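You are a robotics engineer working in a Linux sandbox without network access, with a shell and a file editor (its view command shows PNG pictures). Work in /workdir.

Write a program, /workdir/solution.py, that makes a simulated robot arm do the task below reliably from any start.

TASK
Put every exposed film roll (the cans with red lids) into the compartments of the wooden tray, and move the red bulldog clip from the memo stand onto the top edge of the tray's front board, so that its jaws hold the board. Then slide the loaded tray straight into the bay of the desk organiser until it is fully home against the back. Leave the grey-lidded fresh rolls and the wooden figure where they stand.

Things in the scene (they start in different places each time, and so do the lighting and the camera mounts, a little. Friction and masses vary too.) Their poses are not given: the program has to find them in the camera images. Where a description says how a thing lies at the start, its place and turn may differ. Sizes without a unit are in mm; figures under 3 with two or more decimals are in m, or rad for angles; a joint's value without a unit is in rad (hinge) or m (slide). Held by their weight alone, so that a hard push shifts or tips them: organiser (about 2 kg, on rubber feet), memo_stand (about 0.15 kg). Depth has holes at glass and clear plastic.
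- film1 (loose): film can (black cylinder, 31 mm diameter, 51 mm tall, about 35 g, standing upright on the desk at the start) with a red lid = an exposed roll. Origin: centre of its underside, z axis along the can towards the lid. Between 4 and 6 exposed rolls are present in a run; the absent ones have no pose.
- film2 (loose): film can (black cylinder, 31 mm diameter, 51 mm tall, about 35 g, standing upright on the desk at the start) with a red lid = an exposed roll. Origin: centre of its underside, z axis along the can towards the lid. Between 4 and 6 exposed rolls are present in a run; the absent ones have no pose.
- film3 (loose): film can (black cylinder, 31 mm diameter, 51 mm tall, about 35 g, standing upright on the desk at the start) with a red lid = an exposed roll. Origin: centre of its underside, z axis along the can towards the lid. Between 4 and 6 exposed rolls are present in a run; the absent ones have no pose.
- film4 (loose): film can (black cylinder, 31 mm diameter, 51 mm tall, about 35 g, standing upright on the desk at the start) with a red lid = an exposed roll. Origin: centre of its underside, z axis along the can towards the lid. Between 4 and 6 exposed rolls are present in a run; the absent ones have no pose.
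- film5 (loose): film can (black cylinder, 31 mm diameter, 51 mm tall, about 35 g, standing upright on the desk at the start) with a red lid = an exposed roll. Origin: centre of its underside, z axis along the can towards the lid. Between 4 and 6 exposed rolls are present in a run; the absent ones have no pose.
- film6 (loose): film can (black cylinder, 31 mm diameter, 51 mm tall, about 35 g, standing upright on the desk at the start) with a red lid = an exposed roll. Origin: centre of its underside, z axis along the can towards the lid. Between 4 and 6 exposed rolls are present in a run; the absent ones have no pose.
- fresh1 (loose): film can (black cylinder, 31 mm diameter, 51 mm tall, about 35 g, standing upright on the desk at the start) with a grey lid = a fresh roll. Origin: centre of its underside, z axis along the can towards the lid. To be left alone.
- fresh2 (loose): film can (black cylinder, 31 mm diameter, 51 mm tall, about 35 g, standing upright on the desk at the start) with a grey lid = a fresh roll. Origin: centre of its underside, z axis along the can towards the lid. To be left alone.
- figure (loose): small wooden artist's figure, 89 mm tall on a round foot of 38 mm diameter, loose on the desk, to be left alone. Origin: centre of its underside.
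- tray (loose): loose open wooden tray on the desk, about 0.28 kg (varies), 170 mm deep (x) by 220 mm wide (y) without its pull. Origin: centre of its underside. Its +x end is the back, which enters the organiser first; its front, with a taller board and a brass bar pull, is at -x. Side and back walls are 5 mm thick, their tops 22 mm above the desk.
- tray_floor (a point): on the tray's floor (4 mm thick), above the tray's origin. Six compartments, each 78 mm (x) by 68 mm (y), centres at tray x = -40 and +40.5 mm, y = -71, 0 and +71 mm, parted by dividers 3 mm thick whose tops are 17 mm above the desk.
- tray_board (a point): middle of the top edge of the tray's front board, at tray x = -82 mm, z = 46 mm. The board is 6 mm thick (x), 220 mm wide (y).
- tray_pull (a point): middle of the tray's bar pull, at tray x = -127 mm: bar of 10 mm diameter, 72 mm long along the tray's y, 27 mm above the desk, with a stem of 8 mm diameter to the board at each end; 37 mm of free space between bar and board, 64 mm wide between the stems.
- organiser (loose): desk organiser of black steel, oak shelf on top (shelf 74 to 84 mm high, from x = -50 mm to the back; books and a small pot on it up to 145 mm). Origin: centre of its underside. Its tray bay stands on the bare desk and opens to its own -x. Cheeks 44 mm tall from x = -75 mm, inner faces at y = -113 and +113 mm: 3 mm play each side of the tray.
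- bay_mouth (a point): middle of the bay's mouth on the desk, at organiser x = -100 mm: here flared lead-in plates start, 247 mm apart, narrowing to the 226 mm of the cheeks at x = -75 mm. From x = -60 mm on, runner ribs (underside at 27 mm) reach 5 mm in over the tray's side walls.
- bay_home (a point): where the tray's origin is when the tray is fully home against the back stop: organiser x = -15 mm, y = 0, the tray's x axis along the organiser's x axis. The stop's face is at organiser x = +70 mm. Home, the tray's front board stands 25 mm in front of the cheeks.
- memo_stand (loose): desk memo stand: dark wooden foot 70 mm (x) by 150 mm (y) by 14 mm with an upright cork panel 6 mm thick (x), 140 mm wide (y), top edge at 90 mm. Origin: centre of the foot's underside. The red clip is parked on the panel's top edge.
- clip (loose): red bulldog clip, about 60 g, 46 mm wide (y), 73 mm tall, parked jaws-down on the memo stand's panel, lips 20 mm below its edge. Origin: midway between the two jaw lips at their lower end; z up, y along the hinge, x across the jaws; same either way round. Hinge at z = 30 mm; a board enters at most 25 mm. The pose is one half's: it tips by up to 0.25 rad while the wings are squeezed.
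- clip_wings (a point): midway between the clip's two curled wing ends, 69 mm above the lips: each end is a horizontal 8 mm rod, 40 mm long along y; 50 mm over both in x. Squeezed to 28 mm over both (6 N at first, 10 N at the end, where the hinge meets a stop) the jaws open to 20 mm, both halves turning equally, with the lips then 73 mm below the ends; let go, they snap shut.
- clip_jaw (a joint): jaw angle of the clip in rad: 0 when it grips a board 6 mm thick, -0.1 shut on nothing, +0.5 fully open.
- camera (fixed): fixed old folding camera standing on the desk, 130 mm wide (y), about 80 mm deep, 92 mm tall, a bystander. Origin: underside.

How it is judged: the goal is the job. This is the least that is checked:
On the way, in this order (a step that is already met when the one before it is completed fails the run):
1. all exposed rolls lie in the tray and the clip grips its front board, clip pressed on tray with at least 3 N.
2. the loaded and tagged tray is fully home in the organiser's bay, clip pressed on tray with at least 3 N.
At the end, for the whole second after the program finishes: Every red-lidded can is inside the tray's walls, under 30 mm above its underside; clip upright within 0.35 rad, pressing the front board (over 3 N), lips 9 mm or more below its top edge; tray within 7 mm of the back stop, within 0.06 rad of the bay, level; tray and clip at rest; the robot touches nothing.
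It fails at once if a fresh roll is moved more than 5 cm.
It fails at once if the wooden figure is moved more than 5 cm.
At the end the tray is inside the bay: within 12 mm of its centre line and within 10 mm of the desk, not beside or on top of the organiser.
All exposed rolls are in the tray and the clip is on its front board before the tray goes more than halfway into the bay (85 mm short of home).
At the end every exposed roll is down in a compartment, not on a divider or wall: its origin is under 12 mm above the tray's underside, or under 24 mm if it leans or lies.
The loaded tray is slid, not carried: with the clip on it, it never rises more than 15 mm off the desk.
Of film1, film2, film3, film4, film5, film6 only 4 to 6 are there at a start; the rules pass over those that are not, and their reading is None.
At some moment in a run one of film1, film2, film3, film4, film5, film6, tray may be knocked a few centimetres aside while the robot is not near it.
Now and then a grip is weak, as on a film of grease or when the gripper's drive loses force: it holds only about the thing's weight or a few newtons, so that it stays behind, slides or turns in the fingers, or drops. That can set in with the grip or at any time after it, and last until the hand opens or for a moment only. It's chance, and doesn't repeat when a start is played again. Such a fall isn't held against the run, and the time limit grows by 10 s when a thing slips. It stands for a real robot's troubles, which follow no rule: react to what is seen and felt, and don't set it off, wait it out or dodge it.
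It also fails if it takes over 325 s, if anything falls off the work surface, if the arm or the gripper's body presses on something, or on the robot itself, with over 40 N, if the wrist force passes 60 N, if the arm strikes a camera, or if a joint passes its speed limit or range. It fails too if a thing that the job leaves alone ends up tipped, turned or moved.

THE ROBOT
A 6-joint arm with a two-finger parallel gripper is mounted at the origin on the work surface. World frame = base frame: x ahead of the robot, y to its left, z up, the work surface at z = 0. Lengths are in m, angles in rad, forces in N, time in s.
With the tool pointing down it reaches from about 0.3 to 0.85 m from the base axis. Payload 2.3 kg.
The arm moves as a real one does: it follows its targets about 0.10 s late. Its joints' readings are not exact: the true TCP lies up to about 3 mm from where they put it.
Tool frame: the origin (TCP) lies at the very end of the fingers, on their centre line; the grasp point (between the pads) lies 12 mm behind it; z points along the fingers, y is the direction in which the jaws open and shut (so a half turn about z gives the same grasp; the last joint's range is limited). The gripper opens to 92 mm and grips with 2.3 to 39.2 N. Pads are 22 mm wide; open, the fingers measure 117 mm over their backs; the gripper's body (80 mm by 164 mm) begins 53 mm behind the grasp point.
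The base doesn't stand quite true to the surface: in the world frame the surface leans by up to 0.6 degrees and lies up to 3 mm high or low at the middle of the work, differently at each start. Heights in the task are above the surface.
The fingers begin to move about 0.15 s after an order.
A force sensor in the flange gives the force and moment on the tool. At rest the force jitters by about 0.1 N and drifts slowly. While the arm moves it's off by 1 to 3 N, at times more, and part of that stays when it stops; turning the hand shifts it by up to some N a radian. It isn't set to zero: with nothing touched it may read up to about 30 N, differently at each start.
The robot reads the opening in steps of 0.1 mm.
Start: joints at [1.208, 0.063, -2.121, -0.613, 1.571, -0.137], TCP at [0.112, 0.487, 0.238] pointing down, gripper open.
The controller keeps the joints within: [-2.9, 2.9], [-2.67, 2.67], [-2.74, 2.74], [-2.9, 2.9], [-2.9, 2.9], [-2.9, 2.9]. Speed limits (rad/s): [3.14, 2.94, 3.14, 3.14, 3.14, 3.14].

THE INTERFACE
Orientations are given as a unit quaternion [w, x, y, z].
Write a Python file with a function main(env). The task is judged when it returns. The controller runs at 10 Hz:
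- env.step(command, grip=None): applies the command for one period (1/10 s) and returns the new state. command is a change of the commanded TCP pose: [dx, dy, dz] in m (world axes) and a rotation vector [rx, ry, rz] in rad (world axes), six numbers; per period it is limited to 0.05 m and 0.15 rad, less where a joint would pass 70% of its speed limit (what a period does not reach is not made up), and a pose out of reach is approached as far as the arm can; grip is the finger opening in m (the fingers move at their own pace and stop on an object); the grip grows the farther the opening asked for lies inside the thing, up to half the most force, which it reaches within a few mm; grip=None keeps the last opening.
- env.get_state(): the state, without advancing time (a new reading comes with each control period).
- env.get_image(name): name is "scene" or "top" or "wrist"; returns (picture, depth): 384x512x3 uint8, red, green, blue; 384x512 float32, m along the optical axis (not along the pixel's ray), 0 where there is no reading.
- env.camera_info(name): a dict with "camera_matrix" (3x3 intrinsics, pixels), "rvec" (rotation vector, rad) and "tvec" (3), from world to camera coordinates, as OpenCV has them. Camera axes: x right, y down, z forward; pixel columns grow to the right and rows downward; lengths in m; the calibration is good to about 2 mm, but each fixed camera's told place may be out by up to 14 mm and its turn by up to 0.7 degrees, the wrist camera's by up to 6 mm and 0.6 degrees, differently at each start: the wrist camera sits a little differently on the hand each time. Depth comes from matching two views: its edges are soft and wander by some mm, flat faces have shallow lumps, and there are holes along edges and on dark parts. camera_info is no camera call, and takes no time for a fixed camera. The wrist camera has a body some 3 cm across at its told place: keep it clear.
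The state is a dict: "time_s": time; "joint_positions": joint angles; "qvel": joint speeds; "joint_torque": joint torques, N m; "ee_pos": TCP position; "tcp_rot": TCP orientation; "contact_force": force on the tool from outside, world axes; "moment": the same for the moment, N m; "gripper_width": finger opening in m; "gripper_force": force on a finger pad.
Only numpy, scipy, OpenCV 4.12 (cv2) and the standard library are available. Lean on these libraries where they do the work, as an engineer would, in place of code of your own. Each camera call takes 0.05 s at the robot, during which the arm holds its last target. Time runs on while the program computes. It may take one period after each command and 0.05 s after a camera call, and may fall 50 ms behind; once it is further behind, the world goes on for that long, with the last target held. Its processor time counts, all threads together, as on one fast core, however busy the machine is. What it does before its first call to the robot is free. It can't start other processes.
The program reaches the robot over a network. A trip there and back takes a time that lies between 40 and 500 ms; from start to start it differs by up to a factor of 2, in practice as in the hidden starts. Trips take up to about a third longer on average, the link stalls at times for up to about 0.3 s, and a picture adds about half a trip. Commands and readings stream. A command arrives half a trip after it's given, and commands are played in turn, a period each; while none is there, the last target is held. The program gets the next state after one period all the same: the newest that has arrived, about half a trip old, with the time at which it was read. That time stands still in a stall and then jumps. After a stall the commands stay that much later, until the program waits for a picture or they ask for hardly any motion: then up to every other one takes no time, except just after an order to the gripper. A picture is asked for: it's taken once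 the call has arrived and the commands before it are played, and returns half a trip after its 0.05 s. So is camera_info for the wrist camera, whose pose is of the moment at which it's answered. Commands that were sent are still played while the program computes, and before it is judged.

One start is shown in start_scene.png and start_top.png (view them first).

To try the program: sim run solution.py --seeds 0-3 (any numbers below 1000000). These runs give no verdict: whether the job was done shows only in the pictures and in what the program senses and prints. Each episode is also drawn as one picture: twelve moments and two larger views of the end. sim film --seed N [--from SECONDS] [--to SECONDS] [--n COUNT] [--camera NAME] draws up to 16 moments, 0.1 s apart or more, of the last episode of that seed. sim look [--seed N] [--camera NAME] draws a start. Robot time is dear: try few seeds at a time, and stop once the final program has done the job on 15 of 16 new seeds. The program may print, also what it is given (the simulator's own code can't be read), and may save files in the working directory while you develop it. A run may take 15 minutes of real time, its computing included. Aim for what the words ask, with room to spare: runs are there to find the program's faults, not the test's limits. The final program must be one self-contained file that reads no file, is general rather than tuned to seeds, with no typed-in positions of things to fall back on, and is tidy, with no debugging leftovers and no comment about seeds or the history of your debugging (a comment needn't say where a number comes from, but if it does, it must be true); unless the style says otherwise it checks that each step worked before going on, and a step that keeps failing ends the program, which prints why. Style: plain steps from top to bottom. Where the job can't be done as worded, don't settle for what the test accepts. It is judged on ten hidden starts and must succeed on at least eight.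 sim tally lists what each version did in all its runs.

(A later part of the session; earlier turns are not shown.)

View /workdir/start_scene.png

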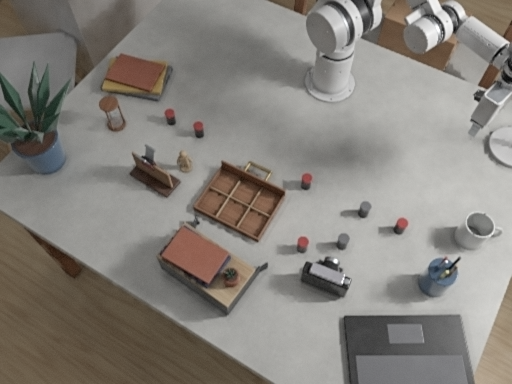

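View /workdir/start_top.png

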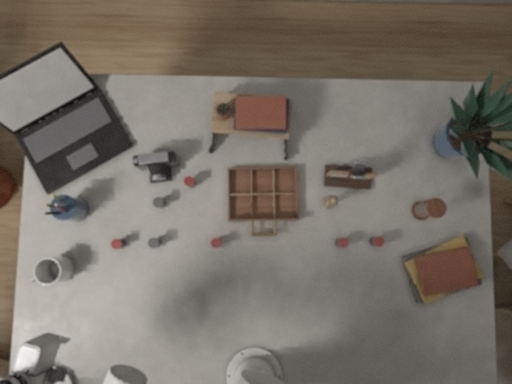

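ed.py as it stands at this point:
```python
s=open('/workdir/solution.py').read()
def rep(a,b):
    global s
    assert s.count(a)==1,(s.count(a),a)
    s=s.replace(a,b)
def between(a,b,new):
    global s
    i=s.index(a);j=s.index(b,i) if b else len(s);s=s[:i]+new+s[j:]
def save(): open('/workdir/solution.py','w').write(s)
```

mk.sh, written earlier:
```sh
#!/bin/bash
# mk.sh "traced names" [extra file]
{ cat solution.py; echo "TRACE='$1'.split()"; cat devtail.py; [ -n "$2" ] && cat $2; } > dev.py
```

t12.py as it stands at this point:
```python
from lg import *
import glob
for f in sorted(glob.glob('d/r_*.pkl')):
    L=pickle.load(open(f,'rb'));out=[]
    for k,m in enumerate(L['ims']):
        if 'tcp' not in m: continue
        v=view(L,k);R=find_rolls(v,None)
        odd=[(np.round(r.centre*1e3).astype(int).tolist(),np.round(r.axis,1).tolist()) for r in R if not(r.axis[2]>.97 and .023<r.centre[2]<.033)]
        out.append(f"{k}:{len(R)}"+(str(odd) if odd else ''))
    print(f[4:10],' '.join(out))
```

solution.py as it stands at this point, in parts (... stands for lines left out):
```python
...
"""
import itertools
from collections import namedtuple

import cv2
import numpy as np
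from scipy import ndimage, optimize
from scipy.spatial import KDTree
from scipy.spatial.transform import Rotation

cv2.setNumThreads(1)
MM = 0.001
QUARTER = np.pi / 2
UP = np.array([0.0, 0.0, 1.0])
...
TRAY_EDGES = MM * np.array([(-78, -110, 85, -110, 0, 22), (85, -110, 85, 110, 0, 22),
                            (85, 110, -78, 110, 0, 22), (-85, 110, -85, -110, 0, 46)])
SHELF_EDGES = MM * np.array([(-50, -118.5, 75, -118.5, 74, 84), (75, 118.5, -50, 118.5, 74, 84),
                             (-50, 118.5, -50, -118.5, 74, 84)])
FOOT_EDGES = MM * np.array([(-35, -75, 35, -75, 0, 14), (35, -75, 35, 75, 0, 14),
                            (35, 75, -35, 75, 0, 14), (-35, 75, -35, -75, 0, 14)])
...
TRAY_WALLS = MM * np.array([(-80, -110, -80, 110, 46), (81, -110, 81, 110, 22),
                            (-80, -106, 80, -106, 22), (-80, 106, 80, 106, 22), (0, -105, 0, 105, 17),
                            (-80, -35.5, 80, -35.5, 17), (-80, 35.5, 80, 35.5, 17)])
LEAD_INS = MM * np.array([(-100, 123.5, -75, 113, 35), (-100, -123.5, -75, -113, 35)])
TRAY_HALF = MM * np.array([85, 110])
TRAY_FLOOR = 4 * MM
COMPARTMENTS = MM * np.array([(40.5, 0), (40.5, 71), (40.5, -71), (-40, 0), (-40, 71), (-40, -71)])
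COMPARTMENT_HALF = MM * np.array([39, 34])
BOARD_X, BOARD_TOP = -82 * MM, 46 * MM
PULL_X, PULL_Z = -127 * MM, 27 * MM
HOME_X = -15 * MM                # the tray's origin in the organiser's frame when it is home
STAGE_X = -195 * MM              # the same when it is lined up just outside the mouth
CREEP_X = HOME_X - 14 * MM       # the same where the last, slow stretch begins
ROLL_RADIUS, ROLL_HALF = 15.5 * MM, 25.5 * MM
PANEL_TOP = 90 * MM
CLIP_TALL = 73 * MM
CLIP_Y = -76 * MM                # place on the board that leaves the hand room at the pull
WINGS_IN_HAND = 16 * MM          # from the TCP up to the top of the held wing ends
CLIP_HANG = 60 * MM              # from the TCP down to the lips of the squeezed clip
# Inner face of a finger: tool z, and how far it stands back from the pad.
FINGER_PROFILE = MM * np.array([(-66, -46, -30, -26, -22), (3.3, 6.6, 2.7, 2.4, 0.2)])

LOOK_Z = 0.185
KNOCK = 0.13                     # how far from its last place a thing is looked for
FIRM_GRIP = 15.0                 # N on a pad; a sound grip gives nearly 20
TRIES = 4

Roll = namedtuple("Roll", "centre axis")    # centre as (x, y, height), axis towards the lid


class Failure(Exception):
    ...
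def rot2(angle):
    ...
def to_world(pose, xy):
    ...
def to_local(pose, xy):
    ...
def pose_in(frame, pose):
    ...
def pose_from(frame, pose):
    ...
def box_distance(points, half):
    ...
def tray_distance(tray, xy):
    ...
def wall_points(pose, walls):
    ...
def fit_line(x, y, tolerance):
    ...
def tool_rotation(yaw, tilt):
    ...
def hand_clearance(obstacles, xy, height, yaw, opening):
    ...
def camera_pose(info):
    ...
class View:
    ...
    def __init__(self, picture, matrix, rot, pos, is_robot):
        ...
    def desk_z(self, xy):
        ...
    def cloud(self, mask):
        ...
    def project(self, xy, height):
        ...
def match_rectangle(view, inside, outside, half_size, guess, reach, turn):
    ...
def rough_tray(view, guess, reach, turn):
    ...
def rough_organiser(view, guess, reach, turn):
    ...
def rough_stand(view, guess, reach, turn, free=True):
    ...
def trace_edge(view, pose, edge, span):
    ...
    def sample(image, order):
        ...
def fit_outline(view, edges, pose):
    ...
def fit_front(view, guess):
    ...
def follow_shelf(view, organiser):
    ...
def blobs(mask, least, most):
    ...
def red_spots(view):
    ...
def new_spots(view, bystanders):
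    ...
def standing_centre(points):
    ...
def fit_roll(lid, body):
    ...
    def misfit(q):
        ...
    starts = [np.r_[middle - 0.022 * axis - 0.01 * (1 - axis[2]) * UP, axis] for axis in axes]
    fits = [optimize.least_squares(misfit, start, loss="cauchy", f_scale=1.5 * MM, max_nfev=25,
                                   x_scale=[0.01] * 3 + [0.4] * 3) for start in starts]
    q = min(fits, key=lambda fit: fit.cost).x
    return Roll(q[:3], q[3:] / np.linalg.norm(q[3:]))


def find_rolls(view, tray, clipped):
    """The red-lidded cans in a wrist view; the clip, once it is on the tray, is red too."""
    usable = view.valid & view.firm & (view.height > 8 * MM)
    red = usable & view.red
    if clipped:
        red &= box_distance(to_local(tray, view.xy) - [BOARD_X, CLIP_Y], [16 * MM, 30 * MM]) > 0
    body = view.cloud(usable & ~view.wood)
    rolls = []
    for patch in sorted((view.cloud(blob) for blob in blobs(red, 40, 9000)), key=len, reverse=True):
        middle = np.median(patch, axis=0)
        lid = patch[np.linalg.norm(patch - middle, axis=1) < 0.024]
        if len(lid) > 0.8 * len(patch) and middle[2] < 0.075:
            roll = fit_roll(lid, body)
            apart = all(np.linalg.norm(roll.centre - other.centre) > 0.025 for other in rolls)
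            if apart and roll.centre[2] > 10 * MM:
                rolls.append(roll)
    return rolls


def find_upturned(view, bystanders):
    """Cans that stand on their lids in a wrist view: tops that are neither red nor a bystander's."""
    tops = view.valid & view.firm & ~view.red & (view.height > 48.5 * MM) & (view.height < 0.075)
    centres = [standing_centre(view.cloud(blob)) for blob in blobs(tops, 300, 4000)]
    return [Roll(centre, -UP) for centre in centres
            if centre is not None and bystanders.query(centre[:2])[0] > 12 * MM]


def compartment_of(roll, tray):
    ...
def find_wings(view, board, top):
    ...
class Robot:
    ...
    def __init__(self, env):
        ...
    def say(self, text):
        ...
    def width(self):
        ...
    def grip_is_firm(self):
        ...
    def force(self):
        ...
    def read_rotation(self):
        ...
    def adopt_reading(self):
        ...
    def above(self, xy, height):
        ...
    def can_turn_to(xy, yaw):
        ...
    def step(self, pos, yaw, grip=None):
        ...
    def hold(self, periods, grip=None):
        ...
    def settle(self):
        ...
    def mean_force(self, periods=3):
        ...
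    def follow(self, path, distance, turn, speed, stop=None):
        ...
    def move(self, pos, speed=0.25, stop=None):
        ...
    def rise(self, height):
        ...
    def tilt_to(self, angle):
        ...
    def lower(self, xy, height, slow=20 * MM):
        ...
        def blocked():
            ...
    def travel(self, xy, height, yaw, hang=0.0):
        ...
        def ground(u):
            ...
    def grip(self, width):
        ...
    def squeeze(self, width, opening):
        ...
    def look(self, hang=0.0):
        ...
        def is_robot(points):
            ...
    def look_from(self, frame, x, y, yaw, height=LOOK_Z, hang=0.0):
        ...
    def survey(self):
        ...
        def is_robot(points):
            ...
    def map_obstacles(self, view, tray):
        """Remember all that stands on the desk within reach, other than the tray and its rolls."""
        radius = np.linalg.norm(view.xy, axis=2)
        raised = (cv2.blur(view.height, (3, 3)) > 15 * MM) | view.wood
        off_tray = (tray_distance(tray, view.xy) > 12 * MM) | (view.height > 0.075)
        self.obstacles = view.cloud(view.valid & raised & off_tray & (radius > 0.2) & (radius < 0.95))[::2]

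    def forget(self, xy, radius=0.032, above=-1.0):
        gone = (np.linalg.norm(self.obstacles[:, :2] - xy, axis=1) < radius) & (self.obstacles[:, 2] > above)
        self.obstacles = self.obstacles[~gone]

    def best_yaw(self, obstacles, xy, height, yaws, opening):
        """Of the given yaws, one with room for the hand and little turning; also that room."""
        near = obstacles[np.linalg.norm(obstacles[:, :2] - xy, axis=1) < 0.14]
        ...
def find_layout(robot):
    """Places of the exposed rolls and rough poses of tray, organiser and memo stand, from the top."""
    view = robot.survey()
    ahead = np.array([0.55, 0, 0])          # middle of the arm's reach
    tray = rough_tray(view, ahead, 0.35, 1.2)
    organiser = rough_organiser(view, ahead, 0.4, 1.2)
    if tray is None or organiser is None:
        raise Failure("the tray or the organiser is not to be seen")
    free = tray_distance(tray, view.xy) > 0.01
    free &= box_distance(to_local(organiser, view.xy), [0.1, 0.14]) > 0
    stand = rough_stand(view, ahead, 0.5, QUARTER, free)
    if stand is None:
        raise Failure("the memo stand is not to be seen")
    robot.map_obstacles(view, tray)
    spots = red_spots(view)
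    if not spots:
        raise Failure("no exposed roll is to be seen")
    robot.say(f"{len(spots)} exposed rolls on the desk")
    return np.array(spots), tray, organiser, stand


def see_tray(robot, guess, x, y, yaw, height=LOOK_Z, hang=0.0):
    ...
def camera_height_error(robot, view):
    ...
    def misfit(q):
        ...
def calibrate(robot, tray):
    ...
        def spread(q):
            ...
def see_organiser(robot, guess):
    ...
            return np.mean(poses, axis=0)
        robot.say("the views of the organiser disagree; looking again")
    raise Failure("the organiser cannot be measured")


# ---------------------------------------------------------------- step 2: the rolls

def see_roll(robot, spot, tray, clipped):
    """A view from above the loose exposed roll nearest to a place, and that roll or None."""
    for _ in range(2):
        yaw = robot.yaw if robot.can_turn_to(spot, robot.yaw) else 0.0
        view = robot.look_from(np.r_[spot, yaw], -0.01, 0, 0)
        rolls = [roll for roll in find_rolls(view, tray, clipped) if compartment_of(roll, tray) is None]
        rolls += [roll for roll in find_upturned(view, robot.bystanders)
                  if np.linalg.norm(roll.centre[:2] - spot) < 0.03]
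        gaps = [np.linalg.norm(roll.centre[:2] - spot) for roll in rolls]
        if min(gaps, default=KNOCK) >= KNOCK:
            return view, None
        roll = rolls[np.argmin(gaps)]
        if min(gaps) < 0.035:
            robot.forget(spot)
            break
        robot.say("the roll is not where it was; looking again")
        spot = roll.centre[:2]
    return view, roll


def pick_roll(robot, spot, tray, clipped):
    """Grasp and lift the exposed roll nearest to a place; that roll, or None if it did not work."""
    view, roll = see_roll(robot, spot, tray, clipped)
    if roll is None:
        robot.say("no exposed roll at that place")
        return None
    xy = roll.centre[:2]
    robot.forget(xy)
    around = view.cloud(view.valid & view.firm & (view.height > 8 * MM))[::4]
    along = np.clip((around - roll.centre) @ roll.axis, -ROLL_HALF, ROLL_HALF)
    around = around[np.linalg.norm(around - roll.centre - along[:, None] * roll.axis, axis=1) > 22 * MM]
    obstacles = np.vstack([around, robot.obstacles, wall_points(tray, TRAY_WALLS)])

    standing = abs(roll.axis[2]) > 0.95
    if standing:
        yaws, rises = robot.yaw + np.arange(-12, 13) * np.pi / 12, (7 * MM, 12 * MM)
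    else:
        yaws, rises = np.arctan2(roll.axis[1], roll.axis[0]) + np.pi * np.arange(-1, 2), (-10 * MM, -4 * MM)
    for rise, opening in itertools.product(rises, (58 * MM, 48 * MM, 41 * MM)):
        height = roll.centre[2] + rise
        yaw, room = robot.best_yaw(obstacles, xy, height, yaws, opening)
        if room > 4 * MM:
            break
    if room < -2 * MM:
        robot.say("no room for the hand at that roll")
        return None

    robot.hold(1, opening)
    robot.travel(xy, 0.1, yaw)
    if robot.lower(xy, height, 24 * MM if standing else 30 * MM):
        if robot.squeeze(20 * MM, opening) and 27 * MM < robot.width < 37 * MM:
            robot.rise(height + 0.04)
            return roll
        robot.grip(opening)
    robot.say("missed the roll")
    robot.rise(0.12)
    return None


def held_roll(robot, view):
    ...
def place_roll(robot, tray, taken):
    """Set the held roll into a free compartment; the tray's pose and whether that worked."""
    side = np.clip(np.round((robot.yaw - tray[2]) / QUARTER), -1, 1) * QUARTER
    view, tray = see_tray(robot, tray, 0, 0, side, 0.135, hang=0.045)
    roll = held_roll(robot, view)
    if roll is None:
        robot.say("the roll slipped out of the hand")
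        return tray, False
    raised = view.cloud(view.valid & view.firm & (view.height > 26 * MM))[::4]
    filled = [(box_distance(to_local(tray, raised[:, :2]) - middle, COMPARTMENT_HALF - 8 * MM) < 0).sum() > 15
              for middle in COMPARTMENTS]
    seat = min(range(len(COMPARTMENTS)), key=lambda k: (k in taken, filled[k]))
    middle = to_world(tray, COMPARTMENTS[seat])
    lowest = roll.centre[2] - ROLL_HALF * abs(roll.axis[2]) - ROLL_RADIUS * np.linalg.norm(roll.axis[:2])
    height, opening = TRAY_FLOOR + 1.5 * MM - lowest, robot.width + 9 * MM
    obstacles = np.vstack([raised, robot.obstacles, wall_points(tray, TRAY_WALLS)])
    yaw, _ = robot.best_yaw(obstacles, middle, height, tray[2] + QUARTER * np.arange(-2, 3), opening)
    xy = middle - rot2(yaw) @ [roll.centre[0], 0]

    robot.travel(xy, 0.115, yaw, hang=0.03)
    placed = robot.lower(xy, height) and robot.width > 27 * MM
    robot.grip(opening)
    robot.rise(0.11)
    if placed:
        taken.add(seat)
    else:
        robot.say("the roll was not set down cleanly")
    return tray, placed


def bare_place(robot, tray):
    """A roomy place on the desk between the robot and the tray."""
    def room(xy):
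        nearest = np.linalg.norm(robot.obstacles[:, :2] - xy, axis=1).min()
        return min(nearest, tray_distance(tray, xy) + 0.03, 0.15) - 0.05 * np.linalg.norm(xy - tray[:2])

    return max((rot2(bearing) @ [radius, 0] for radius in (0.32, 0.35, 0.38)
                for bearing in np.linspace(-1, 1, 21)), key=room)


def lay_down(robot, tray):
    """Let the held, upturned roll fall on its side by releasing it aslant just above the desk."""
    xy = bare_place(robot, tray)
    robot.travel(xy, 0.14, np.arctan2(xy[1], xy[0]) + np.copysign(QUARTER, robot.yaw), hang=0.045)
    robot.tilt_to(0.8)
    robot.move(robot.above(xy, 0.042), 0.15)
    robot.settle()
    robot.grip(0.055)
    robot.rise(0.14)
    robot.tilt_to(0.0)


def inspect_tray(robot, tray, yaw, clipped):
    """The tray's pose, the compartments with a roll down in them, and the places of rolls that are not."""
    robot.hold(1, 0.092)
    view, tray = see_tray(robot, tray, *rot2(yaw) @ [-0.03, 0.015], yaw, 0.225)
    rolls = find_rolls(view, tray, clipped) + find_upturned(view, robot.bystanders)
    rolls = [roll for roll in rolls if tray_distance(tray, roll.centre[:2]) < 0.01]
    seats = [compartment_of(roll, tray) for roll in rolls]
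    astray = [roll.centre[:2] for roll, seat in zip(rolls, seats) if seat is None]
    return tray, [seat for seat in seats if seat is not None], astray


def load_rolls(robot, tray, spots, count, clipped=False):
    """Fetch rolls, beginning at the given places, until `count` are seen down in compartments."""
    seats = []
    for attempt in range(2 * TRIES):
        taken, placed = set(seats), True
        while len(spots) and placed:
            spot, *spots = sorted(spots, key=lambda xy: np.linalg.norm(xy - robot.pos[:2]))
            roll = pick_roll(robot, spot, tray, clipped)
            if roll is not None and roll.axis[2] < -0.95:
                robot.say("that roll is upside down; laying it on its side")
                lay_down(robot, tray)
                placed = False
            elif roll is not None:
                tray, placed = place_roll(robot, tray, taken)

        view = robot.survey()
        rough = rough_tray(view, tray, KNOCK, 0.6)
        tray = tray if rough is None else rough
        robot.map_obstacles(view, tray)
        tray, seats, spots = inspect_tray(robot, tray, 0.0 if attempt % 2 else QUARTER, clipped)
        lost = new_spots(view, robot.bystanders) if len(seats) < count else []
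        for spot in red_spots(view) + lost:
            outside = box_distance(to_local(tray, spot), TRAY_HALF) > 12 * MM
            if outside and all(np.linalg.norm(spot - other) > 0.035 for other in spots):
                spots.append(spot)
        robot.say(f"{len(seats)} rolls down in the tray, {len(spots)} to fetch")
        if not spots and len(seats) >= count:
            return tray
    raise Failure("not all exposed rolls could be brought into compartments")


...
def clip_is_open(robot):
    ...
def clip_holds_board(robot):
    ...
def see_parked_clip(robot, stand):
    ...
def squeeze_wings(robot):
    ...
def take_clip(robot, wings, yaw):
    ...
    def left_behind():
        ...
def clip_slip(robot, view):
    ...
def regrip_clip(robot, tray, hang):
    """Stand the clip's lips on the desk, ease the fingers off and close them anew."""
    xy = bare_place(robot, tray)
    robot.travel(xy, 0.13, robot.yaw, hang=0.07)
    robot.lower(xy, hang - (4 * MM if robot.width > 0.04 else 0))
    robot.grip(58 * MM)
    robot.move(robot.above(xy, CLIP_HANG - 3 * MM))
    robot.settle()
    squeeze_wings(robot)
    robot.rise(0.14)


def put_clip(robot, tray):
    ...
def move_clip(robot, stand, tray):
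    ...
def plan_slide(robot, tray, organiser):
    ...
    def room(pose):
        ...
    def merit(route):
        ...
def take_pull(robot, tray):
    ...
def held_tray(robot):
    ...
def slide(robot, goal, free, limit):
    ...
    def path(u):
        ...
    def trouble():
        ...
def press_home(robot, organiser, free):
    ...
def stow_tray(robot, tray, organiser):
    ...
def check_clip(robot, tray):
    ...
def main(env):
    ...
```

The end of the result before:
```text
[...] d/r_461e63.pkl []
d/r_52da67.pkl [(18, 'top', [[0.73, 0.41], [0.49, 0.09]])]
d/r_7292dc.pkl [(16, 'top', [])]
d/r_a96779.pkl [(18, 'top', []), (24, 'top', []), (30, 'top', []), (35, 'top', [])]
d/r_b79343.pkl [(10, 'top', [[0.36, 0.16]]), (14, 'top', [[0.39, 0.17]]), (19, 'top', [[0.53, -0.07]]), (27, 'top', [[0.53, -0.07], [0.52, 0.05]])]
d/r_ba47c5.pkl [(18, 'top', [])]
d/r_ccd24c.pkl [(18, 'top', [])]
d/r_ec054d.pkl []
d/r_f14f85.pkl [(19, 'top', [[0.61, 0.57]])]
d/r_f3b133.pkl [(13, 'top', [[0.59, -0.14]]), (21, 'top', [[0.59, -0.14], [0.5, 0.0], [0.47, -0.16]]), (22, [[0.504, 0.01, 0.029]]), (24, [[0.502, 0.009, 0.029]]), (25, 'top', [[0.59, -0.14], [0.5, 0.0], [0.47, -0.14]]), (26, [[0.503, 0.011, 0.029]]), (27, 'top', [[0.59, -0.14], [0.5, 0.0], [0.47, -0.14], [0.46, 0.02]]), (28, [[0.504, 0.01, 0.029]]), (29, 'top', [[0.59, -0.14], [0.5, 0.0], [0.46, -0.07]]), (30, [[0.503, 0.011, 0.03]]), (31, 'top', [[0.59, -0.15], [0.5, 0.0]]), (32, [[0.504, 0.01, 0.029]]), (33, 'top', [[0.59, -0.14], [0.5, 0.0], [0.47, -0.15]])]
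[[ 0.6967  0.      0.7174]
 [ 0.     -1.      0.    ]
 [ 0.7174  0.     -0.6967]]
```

```bash
cd /workdir; python3 - <<'E'
from ed import *
between("def bare_place","def inspect_tray",'''def go_to_bare_desk(robot, tray, hang):
    """Carry a load to above a roomy place between the robot and the tray, jaws facing the base."""
    def room(xy):
        nearest = np.linalg.norm(robot.obstacles[:, :2] - xy, axis=1).min()
        return min(nearest, tray_distance(tray, xy) + 0.03, 0.15) - 0.05 * np.linalg.norm(xy - tray[:2])

    xy = max((rot2(bearing) @ [radius, 0] for radius in (0.32, 0.35, 0.38)
              for bearing in np.linspace(-1, 1, 21)), key=room)
    robot.travel(xy, 0.14, np.arctan2(xy[1], xy[0]) + np.copysign(QUARTER, robot.yaw), hang)
    return xy


def lay_down(robot, tray):
    """Let the held, upturned roll fall on its side by releasing it aslant just above the desk."""
    xy = go_to_bare_desk(robot, tray, 0.045)
    robot.tilt_to(0.8)
    robot.move(robot.above(xy, 0.042), 0.15)
    robot.settle()
    robot.grip(0.055)
    robot.rise(0.14)
    robot.tilt_to(0.0)


''')
rep('''    xy = bare_place(robot, tray)
    robot.travel(xy, 0.13, robot.yaw, hang=0.07)
''','''    xy = go_to_bare_desk(robot, tray, 0.07)
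''')
save()
E
cat > x6.py <<'E'
_pr=pick_roll;K=[0]
def pick_roll(*a):
    r=_pr(*a);K[0]+=1
    if K[0]==PRETEND and r is not None and r.axis[2]>.9: return Roll(r.centre,-UP)
    return r
E
(echo "DROPS={2:.10,5:.03};SHUT=True;PRETEND=6"; cat x3.py x4.py x6.py) > x3a.py; ./mk.sh "held_roll new_spots" x3a.py; sim run dev.py --seeds 8
```

```text
seed 8: ran (202.38 s, 3.92 s of it while the program computed)
  peaks (forces smoothed over 0.04 s; joint_speed as a share of its limit): {'wrist_N': 27.45, 'joint_speed': 0.4}
  printed:
       0.0 s  6 exposed rolls on the desk
          . held_roll 9 27.3 Roll(centre=array([ 0.0011, -0.0003, -0.0071]), axis=array([0., 0., 1.]))
      33.9 s  the roll is not where it was; looking again
      DROP 40.4833
          . held_roll 12 41.5 None
      41.8 s  the roll slipped out of the hand
          . new_spots 14 49.6 [array([ 0.6027, -0.1164]), array([ 0.4644, -0.0525])]
      49.8 s  2 rolls down in the tray, 4 to fetch
          . held_roll 16 59.9 Roll(centre=array([ 0.0014, -0.0003, -0.0066]), axis=array([0., 0., 1.]))
          . held_roll 18 73.6 Roll(centre=array([ 0.0009, -0.0003, -0.0066]), axis=array([0., 0., 1.]))
      DROP 87.7583
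          . held_roll 20 88.5 None
      88.8 s  the roll slipped out of the hand
          . new_spots 22 96.4 [array([ 0.6021, -0.116 ]), array([0.5293, 0.0549])]
      96.6 s  4 rolls down in the tray, 2 to fetch
          . held_roll 24 105.3 Roll(centre=array([ 0.0004, -0.0003,  0.0105]), axis=array([-0.9145,  0.0187, -0.4042]))
          . held_roll 26 121.6 Roll(centre=array([ 0.0005, -0.0002, -0.0069]), axis=array([0., 0., 1.]))
     134.6 s  6 rolls down in the tray, 0 to fetch
     145.8 s  the clip has slipped in the fingers
     161.2 s  the clip's lips are 17 mm below the board's edge
     161.2 s  tray 208.3 mm short of home, -103.6 mm aside, turned 0.017 rad
     172.7 s  tray 179.4 mm short of home, -1.4 mm aside, turned -0.014 rad
     195.1 s  tray -0.2 mm short of home, 1.4 mm aside, turned 0.004 rad
     196.9 s  done
    log f3b133
seed 8 drawn, picture: /workdir/pics/film_31_8.png
1 run
```

```bash
cd /workdir; cat > x7.py <<'E'
_pr=pick_roll;K=[0]
def pick_roll(robot,*a):
    K[0]+=1
    if K[0]==5: raise Failure('enough')
    r=_pr(robot,*a);print('pick',r,robot.yaw)
    if K[0]==3: robot.yaw_sign=1;robot.travel(robot.pos[:2],.2,-.3,.04)
    if K[0] in (1,3) and r is not None: return Roll(r.centre,-UP)
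    return r
E
./mk.sh "new_spots" x7.py; sim run dev.py --seeds 10; sim film --seed 10 --from 25 --to 32 --n 8 --camera scene; cp $(ls -t pics/* | head -1) m.png
```

View /workdir/m.png

```text
seed 10: stopped at 48.68 s: the force at the wrist passed 60 N (48.68 s, 1.42 s of it while the program computed)
  peaks (forces smoothed over 0.04 s; joint_speed as a share of its limit): {'wrist_N': 61.81, 'joint_speed': 0.42}
  printed:
       0.0 s  5 exposed rolls on the desk
    pick Roll(centre=array([ 0.3909, -0.2283,  0.0257]), axis=array([0., 0., 1.])) 1.5205538340277265
      24.3 s  that roll is upside down; laying it on its side
          . new_spots 10 41.9 [array([0.4897, 0.149 ]), array([ 0.4645, -0.2703]), array([ 0.3245, -0.0344])]
      42.2 s  0 rolls down in the tray, 5 to fetch
seed 10 drawn, picture: /workdir/pics/film_32_10.png
1 run
picture: /workdir/pics/part_7_10.png
```

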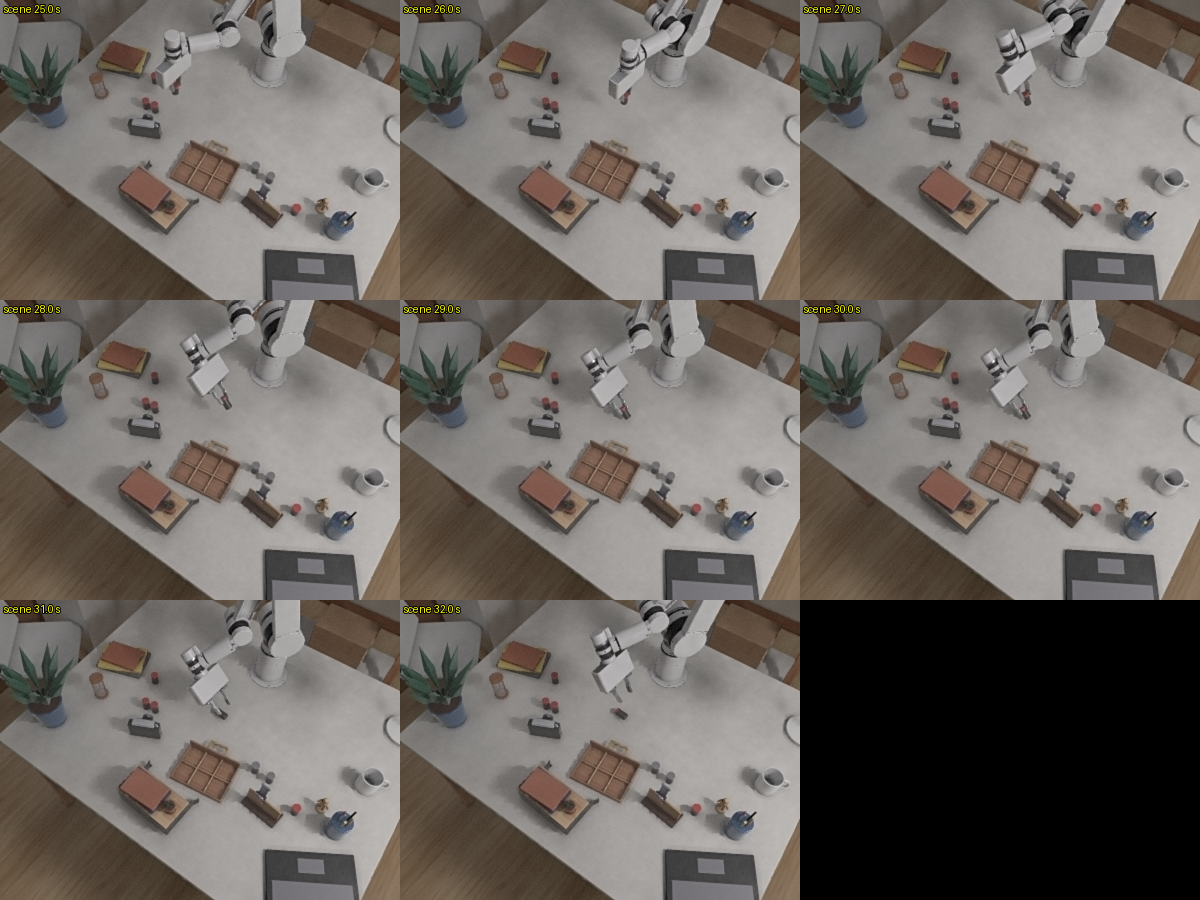

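```bash
cd /workdir; sim film --seed 10 --from 43.4 --to 48.6 --n 8 --camera wrist; cp $(ls -t pics/* | head -1) m.png;  sim film --seed 10 --from 44 --to 48.6 --n 2 --camera scene; cp $(ls -t pics/* | head -1) m2.png
```

View /workdir/m.png

View /workdir/m2.png

```text
picture: /workdir/pics/part_8_10.png
picture: /workdir/pics/part_9_10.png
```

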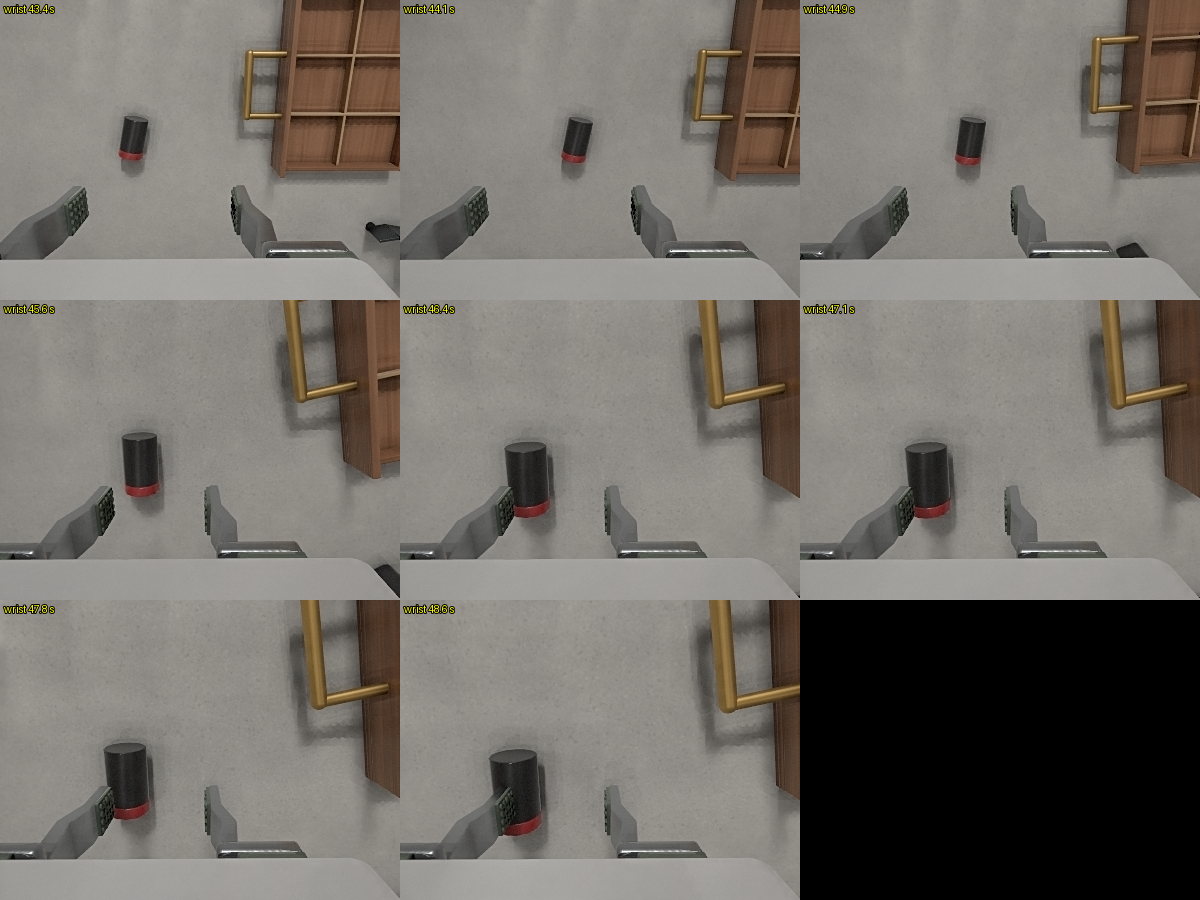

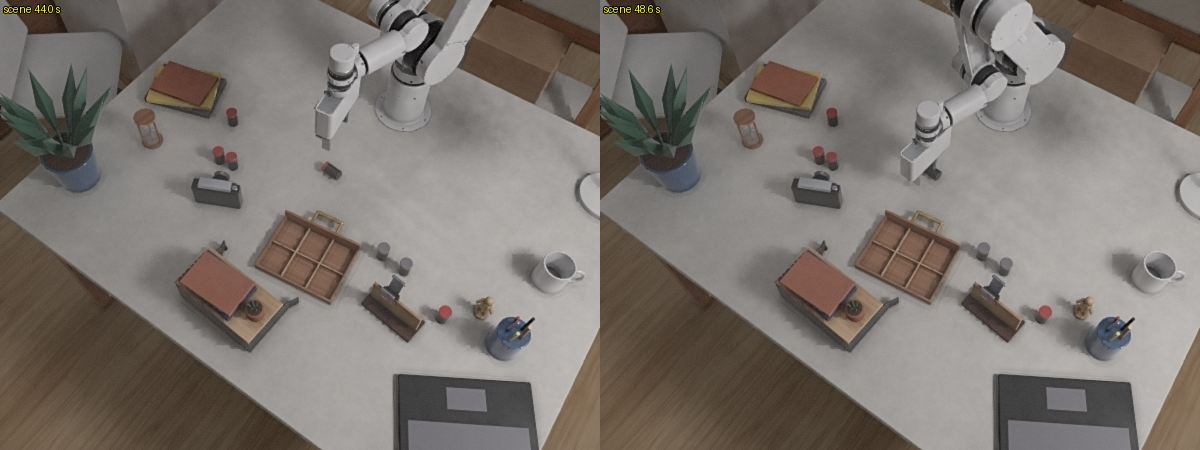

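```bash
cd /workdir; python3 - <<'E'
from ed import *
rep("from scipy.spatial import KDTree","from scipy.cluster.vq import kmeans2\nfrom scipy.spatial import KDTree")
rep('''def find_rolls(view''','''def split_lids(patch):
    """The lid-sized parts of a red patch of points: one, or a few where lids touch."""
    for count in (1, 2, 3):
        middles, labels = kmeans2(patch, count, minit="++", seed=0)
        close = np.linalg.norm(patch - middles[labels], axis=1) < 0.021
        if close.mean() > 0.9:
            return [patch[close & (labels == k)] for k in range(count)]
    return []


def find_rolls(view''')
between("    rolls = []\n    for patch in sorted","def find_upturned",'''    lids = [lid for blob in blobs(red, 40, 12000) for lid in split_lids(view.cloud(blob))]
    rolls = []
    for lid in sorted(lids, key=len, reverse=True):
        if len(lid) >= 30 and np.median(lid[:, 2]) < 0.075:
            roll = fit_roll(lid, body)
            apart = all(np.linalg.norm(roll.centre - other.centre) > 0.025 for other in rolls)
            if apart and roll.centre[2] > 10 * MM:
                rolls.append(roll)
    return rolls


''')
between("def see_roll","    around = view.cloud",'''def is_standing(roll):
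    return abs(roll.axis[2]) > 0.95


def yaws_along(roll):
    """The hand's yaws at which the jaws close across a lying or leaning can."""
    return np.arctan2(roll.axis[1], roll.axis[0]) + np.pi * np.arange(-1, 2)


def see_roll(robot, spot, yaws, height, tray, clipped):
    """A view from above a place, and the loose exposed roll nearest to it or None."""
    yaw = min((yaw for yaw in yaws if robot.can_turn_to(spot, yaw)), key=lambda yaw: abs(yaw - robot.yaw))
    view = robot.look_from(np.r_[spot, yaw], -0.012, 0, 0, height)
    rolls = [roll for roll in find_rolls(view, tray, clipped) if compartment_of(roll, tray) is None]
    rolls += [roll for roll in find_upturned(view, robot.bystanders)
              if np.linalg.norm(roll.centre[:2] - spot) < 0.03]
    rolls = [roll for roll in rolls if np.linalg.norm(roll.centre[:2] - spot) < KNOCK]
    return view, min(rolls, key=lambda roll: np.linalg.norm(roll.centre[:2] - spot), default=None)


def pick_roll(robot, spot, tray, clipped):
    """Grasp and lift the exposed roll nearest to a place; that roll, or None if it did not work."""
    view, roll = see_roll(robot, spot, (robot.yaw, 0.0), LOOK_Z, tray, clipped)
    if roll is not None and np.linalg.norm(roll.centre[:2] - spot) > 0.035:
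        robot.say("the roll is not where it was; looking again")
        view, roll = see_roll(robot, roll.centre[:2], (robot.yaw, 0.0), LOOK_Z, tray, clipped)
    speed = np.zeros(2)
    if roll is not None and not is_standing(roll):
        # A lying can may be rolling down the desk's slight lean: look again from close by.
        was, then = roll.centre[:2], robot.state["time_s"]
        robot.hold(1, 88 * MM)
        view, roll = see_roll(robot, was, yaws_along(roll), 0.1, tray, clipped)
        if roll is not None and np.linalg.norm(roll.centre[:2] - was) > 3 * MM:
            speed = (roll.centre[:2] - was) / (robot.state["time_s"] - then)
    if roll is None or np.linalg.norm(speed) > 0.03:
        robot.say("no exposed roll at rest at that place")
        return None

    xy = roll.centre[:2] + DESCENT_TIME * speed
''')
between("    obstacles = np.vstack([around,","        height = roll.centre[2] + rise",'''    tall = robot.obstacles[robot.obstacles[:, 2] > 0.068]
    obstacles = np.vstack([around, tall, wall_points(tray, TRAY_WALLS)])
    if is_standing(roll):
        yaws, rises, openings = robot.yaw + np.arange(-12, 13) * np.pi / 12, (7, 12), (58, 48, 41)
    else:
        yaws, rises, openings = yaws_along(roll), (-10, -4), (88, 72, 58, 48, 41)
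    for rise, opening in MM * np.array(list(itertools.product(rises, openings))):
''')
rep("24 * MM if standing else","24 * MM if is_standing(roll) else")
rep("FIRM_GRIP = ","DESCENT_TIME = 2.5               # s from a close look at a can until the fingers are beside it\nFIRM_GRIP = ")
rep("def forget(self, xy, radius=0.032, above=-1.0):\n","def forget(self, xy, radius, above):\n        \"\"\"Drop the obstacles near a place and above a height.\"\"\"\n")
rep('''            spot, *spots = sorted(spots, key=lambda xy: np.linalg.norm(xy - robot.pos[:2]))
''','''            spot, *spots = spots
''')
rep("for spot in red_spots(view) + lost:","for spot in lost + red_spots(view):")
rep("    spots = red_spots(view)\n    if not spots","    spots = sorted(red_spots(view), key=lambda xy: np.linalg.norm(xy - tray[:2]))\n    if not spots")
rep("TRAY_FLOOR + 1.5 * MM - lowest","TRAY_FLOOR + 2.5 * MM - lowest")
rep('''    robot.travel(xy, 0.115, yaw, hang=0.03)
''','''    robot.travel(xy, 0.115, yaw, hang=0.03)
    robot.move(robot.above(xy, height + 20 * MM))
    robot.hold(1, robot.width - 0.8 * MM)       # a light grip yields if the can lands early
''')
save()
E
python3 - <<'E'
import re
s=open('/workdir/t12.py').read().replace("find_rolls(v,None)","find_rolls(v,None,False)");open('/workdir/t12.py','w').write(s)
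E
python3 t12.py | cut -c1-420; cat > x7.py <<'E'
_pr=pick_roll;K=[0]
def pick_roll(robot,*a):
    K[0]+=1
    r=_pr(robot,*a);print('pick',r,robot.yaw)
    if K[0]==1 and r is not None: return Roll(r.centre,-UP)
    return r
def move_clip(*a): raise Failure('enough')
E
./mk.sh "new_spots find_rolls" x7.py; sim run dev.py --seeds 10
```

```text
28fe7a 1:0 2:0 3:1 4:1 5:1 6:0 7:0 8:1 9:1[([458, 166, 15], [-1.0, -0.2, 0.0])] 11:1[([458, 165, 14], [-1.0, -0.1, 0.1])] 12:1[([458, 166, 15], [-1.0, -0.1, 0.0])] 13:0 14:2 15:1[([584, -16, 19], [-0.3, -1.0, 0.0])] 16:2 17:2 18:3[([583, -17, 19], [-0.3, -1.0, 0.0]), ([496, -59, 19], [-0.7, -0.7, 0.0])] 20:3[([583, -17, 19], [-0.3, -0.9, 0.0]), ([497, -60, 19], [-0.7, -0.7, 0.0])] 21:2[([506, -92, 27], [-0.9, 0.4, -0
461e63 1:0 2:0 3:1 4:0 5:0 6:0 7:0 8:0 9:0 10:0 11:0 12:0
52da67 1:0 2:0 3:1 4:0 5:0 6:0 7:0 8:0 9:0 10:3 11:0 12:2 13:1 14:1 15:2 16:1 17:3 19:4 20:0 21:0 22:4 23:4 24:4 25:1
7292dc 1:0 2:0 3:0 4:0 5:0 6:0 7:0 8:1 9:0 10:1 11:1 12:1 13:2 14:1 15:3 17:4 18:1[([566, 120, 50], [0.2, 1.0, -0.2])] 19:0 20:4[([577, 104, 32], [-0.3, 0.9, 0.4])] 21:4 22:4 23:1
a96779 1:0 2:0 3:0 4:0 5:0 6:0 7:0 8:2 9:0 10:2 11:1 12:1 13:2 14:1 15:3 16:1 17:4 19:5 20:0 21:0 22:0 23:0 25:5 26:0 27:0 28:0 29:0 31:5 32:0 33:0 34:0 36:5 37:0 38:1[([568, 155, 32], [0.1, -0.9, 0.3])] 39:5 40:5 41:5 42:5 43:2 44:2 45:2 46:2
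b79343 1:1 2:0 3:0 4:1 5:1 6:0 7:0 8:1 9:0 11:0 12:1[([355, 156, 15], [-1.0, -0.2, 0.0])] 13:0 15:1[([380, 162, 15], [-1.0, -0.2, 0.0])] 16:1[([381, 162, 15], [-1.0, -0.2, 0.0])] 17:1[([525, -72, 19], [-0.9, 0.5, 0.0])] 18:1[([524, -71, 19], [-0.9, 0.5, 0.0])] 20:1[([524, -70, 19], [-0.9, 0.5, 0.0])] 21:1 22:0 23:2 24:1 25:1 26:2[([525, -72, 19], [-0.9, 0.5, 0.0])] 28:4[([525, -70, 19], [-0.9, 0.5, 0.0])] 29:0 30:0 3
ba47c5 1:0 2:0 3:1 4:0 5:0 6:0 7:0 8:1 9:0 10:1 11:1 12:3 13:2 14:2 15:2 16:1 17:3 19:5 20:0 21:0 22:5 23:5 24:6[([460, -64, 64], [0.6, 0.2, -0.8])] 25:2
ccd24c 1:0 2:0 3:1 4:0 5:0 6:0 7:0 8:2 9:0 10:1 11:1 12:3 13:2 14:2 15:3 16:1 17:3 19:5 20:0 21:0 22:5 23:5 24:6[([460, -122, 71], [0.5, 0.1, -0.9])] 25:2
ec054d 1:0 2:0 3:0 4:0 5:0 6:0 7:0 8:0 39:0
f14f85 1:1 2:1 3:2 4:1 5:1 6:0 7:0 8:2 9:0 10:1 11:1 12:1 13:3 14:2 15:1 16:3 17:1 18:3 20:5 21:0 22:0 23:5[([474, 125, 73], [0.0, -0.0, -1.0])] 24:5[([557, 126, 73], [0.0, 0.0, -1.0])] 25:6[([453, -59, 59], [0.6, 0.2, -0.7])] 26:3[([664, -57, 83], [0.4, -0.1, -0.9])]
f3b133 1:0 2:0 3:0 4:0 5:0 6:1 7:0 8:2 9:1 10:1 11:1 12:2[([600, -125, 19], [-0.9, -0.5, 0.0])] 14:2[([601, -125, 19], [-0.9, -0.5, 0.0])] 15:2 16:2[([602, -126, 19], [-0.9, -0.5, 0.0])] 17:2 18:3[([601, -126, 19], [-0.9, -0.5, 0.0])] 19:1 20:5[([516, 38, 30], [0.0, -0.9, -0.5]), ([602, -126, 19], [-0.9, -0.5, 0.0])] 22:5[([602, -125, 19], [-0.9, -0.5, 0.0]), ([532, 35, 29], [-0.1, -0.9, -0.4])] 23:5[([601, -125, 19]
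seed 10: ran (136.5 s, 3.43 s of it while the program computed)
  peaks (forces smoothed over 0.04 s; joint_speed as a share of its limit): {'wrist_N': 2.51, 'joint_speed': 0.47}
  printed:
       0.0 s  5 exposed rolls on the desk
          . find_rolls 8 19.4 [Roll(centre=array([ 0.3908, -0.2281,  0.0257]), axis=array([0., 0., 1.])), Roll(centre=array([ 0.4658, -0.2892,  0.0258]), axis=array([0.0127, 0.0257, 0.9996])), Roll(centre=array([ 0.3422, -0.3878,  0.0259]), axis=array([0.0003, 0.013 , 0.9999]))]
    pick Roll(centre=array([ 0.3908, -0.2281,  0.0257]), axis=array([0., 0., 1.])) 1.5206325479535698
      24.2 s  that roll is upside down; laying it on its side
          . find_rolls 10 41.8 [Roll(centre=array([ 0.324 , -0.0452,  0.0152]), axis=array([-0.1241, -0.992 ,  0.0213]))]
          . new_spots 10 41.8 [array([ 0.5052, -0.0226]), array([ 0.3249, -0.0345])]
      42.0 s  0 rolls down in the tray, 4 to fetch
          . find_rolls 11 44.0 [Roll(centre=array([ 0.3241, -0.0428,  0.0152]), axis=array([-0.0807, -0.9965,  0.0224]))]
          . find_rolls 12 46.5 [Roll(centre=array([ 0.3237, -0.0446,  0.0152]), axis=array([-0.0937, -0.9954,  0.0183]))]
    pick Roll(centre=array([ 0.3237, -0.0446,  0.0152]), axis=array([-0.0937, -0.9954,  0.0183])) 1.4769797785649812
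          . find_rolls 14 64.0 [Roll(centre=array([0.524 , 0.421 , 0.0257]), axis=array([0., 0., 1.]))]
    pick Roll(centre=array([0.524 , 0.421 , 0.0257]), axis=array([0., 0., 1.])) 1.9601043606633355
          . find_rolls 16 79.0 [Roll(centre=array([ 0.3431, -0.3862,  0.0259]), axis=array([0., 0., 1.])), Roll(centre=array([ 0.4657, -0.2886,  0.0256]), axis=array([0., 0., 1.])), Roll(centre=array([ 0.4719, -0.3301,  0.0257]), axis=array([0., 0., 1.]))]
    pick Roll(centre=array([ 0.4719, -0.3301,  0.0257]), axis=array([0., 0., 1.])) 1.6988728958385333
          . find_rolls 18 93.7 [Roll(centre=array([ 0.4614, -0.2915,  0.0256]), axis=array([0., 0., 1.])), Roll(centre=array([ 0.3427, -0.3884,  0.0259]), axis=array([0., 0., 1.]))]
    pick Roll(centre=array([ 0.3427, -0.3884,  0.0259]), axis=array([0., 0., 1.])) 0.0004970427238333924
          . find_rolls 21 112.9 [Roll(centre=array([0.6158, 0.1271, 0.0296]), axis=array([0., 0., 1.])), Roll(centre=array([ 0.6337, -0.0132,  0.0297]), axis=array([0., 0., 1.])), Roll(centre=array([0.5431, 0.0485, 0.0298]), axis=array([0., 0., 1.])), Roll(centre=array([0.6245, 0.0603, 0.0192]), axis=array([ 0.1332, -0.9908,  0.0245]))]
          . new_spots 21 112.9 [array([0.6203, 0.0708])]
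     113.1 s  4 rolls down in the tray, 1 to fetch
          . find_rolls 22 115.4 [Roll(centre=array([ 0.4665, -0.2897,  0.0257]), axis=array([0., 0., 1.]))]
    pick Roll(centre=array([ 0.4665, -0.2897,  0.0257]), axis=array([0., 0., 1.])) 0.12955244475141628
          . find_rolls 25 134.5 [Roll(centre=array([0.5339, 0.1191, 0.0298]), axis=array([0., 0., 1.])), Roll(centre=array([0.6148, 0.1278, 0.0298]), axis=array([0., 0., 1.])), Roll(centre=array([0.5425, 0.0496, 0.0298]), axis=array([0., 0., 1.])), Roll(centre=array([ 0.6335, -0.0113,  0.0297]), axis=array([0., 0., 1.])), Roll(centre=array([0.6245, 0.0615, 0.0191]), axis=array([ 0.1041, -0.9946,  0.0008]))]
     134.8 s  5 rolls down in the tray, 0 to fetch
     134.8 s  stopped: enough
    log b8fbf8
seed 10 drawn, picture: /workdir/pics/film_33_10.png
1 run
```

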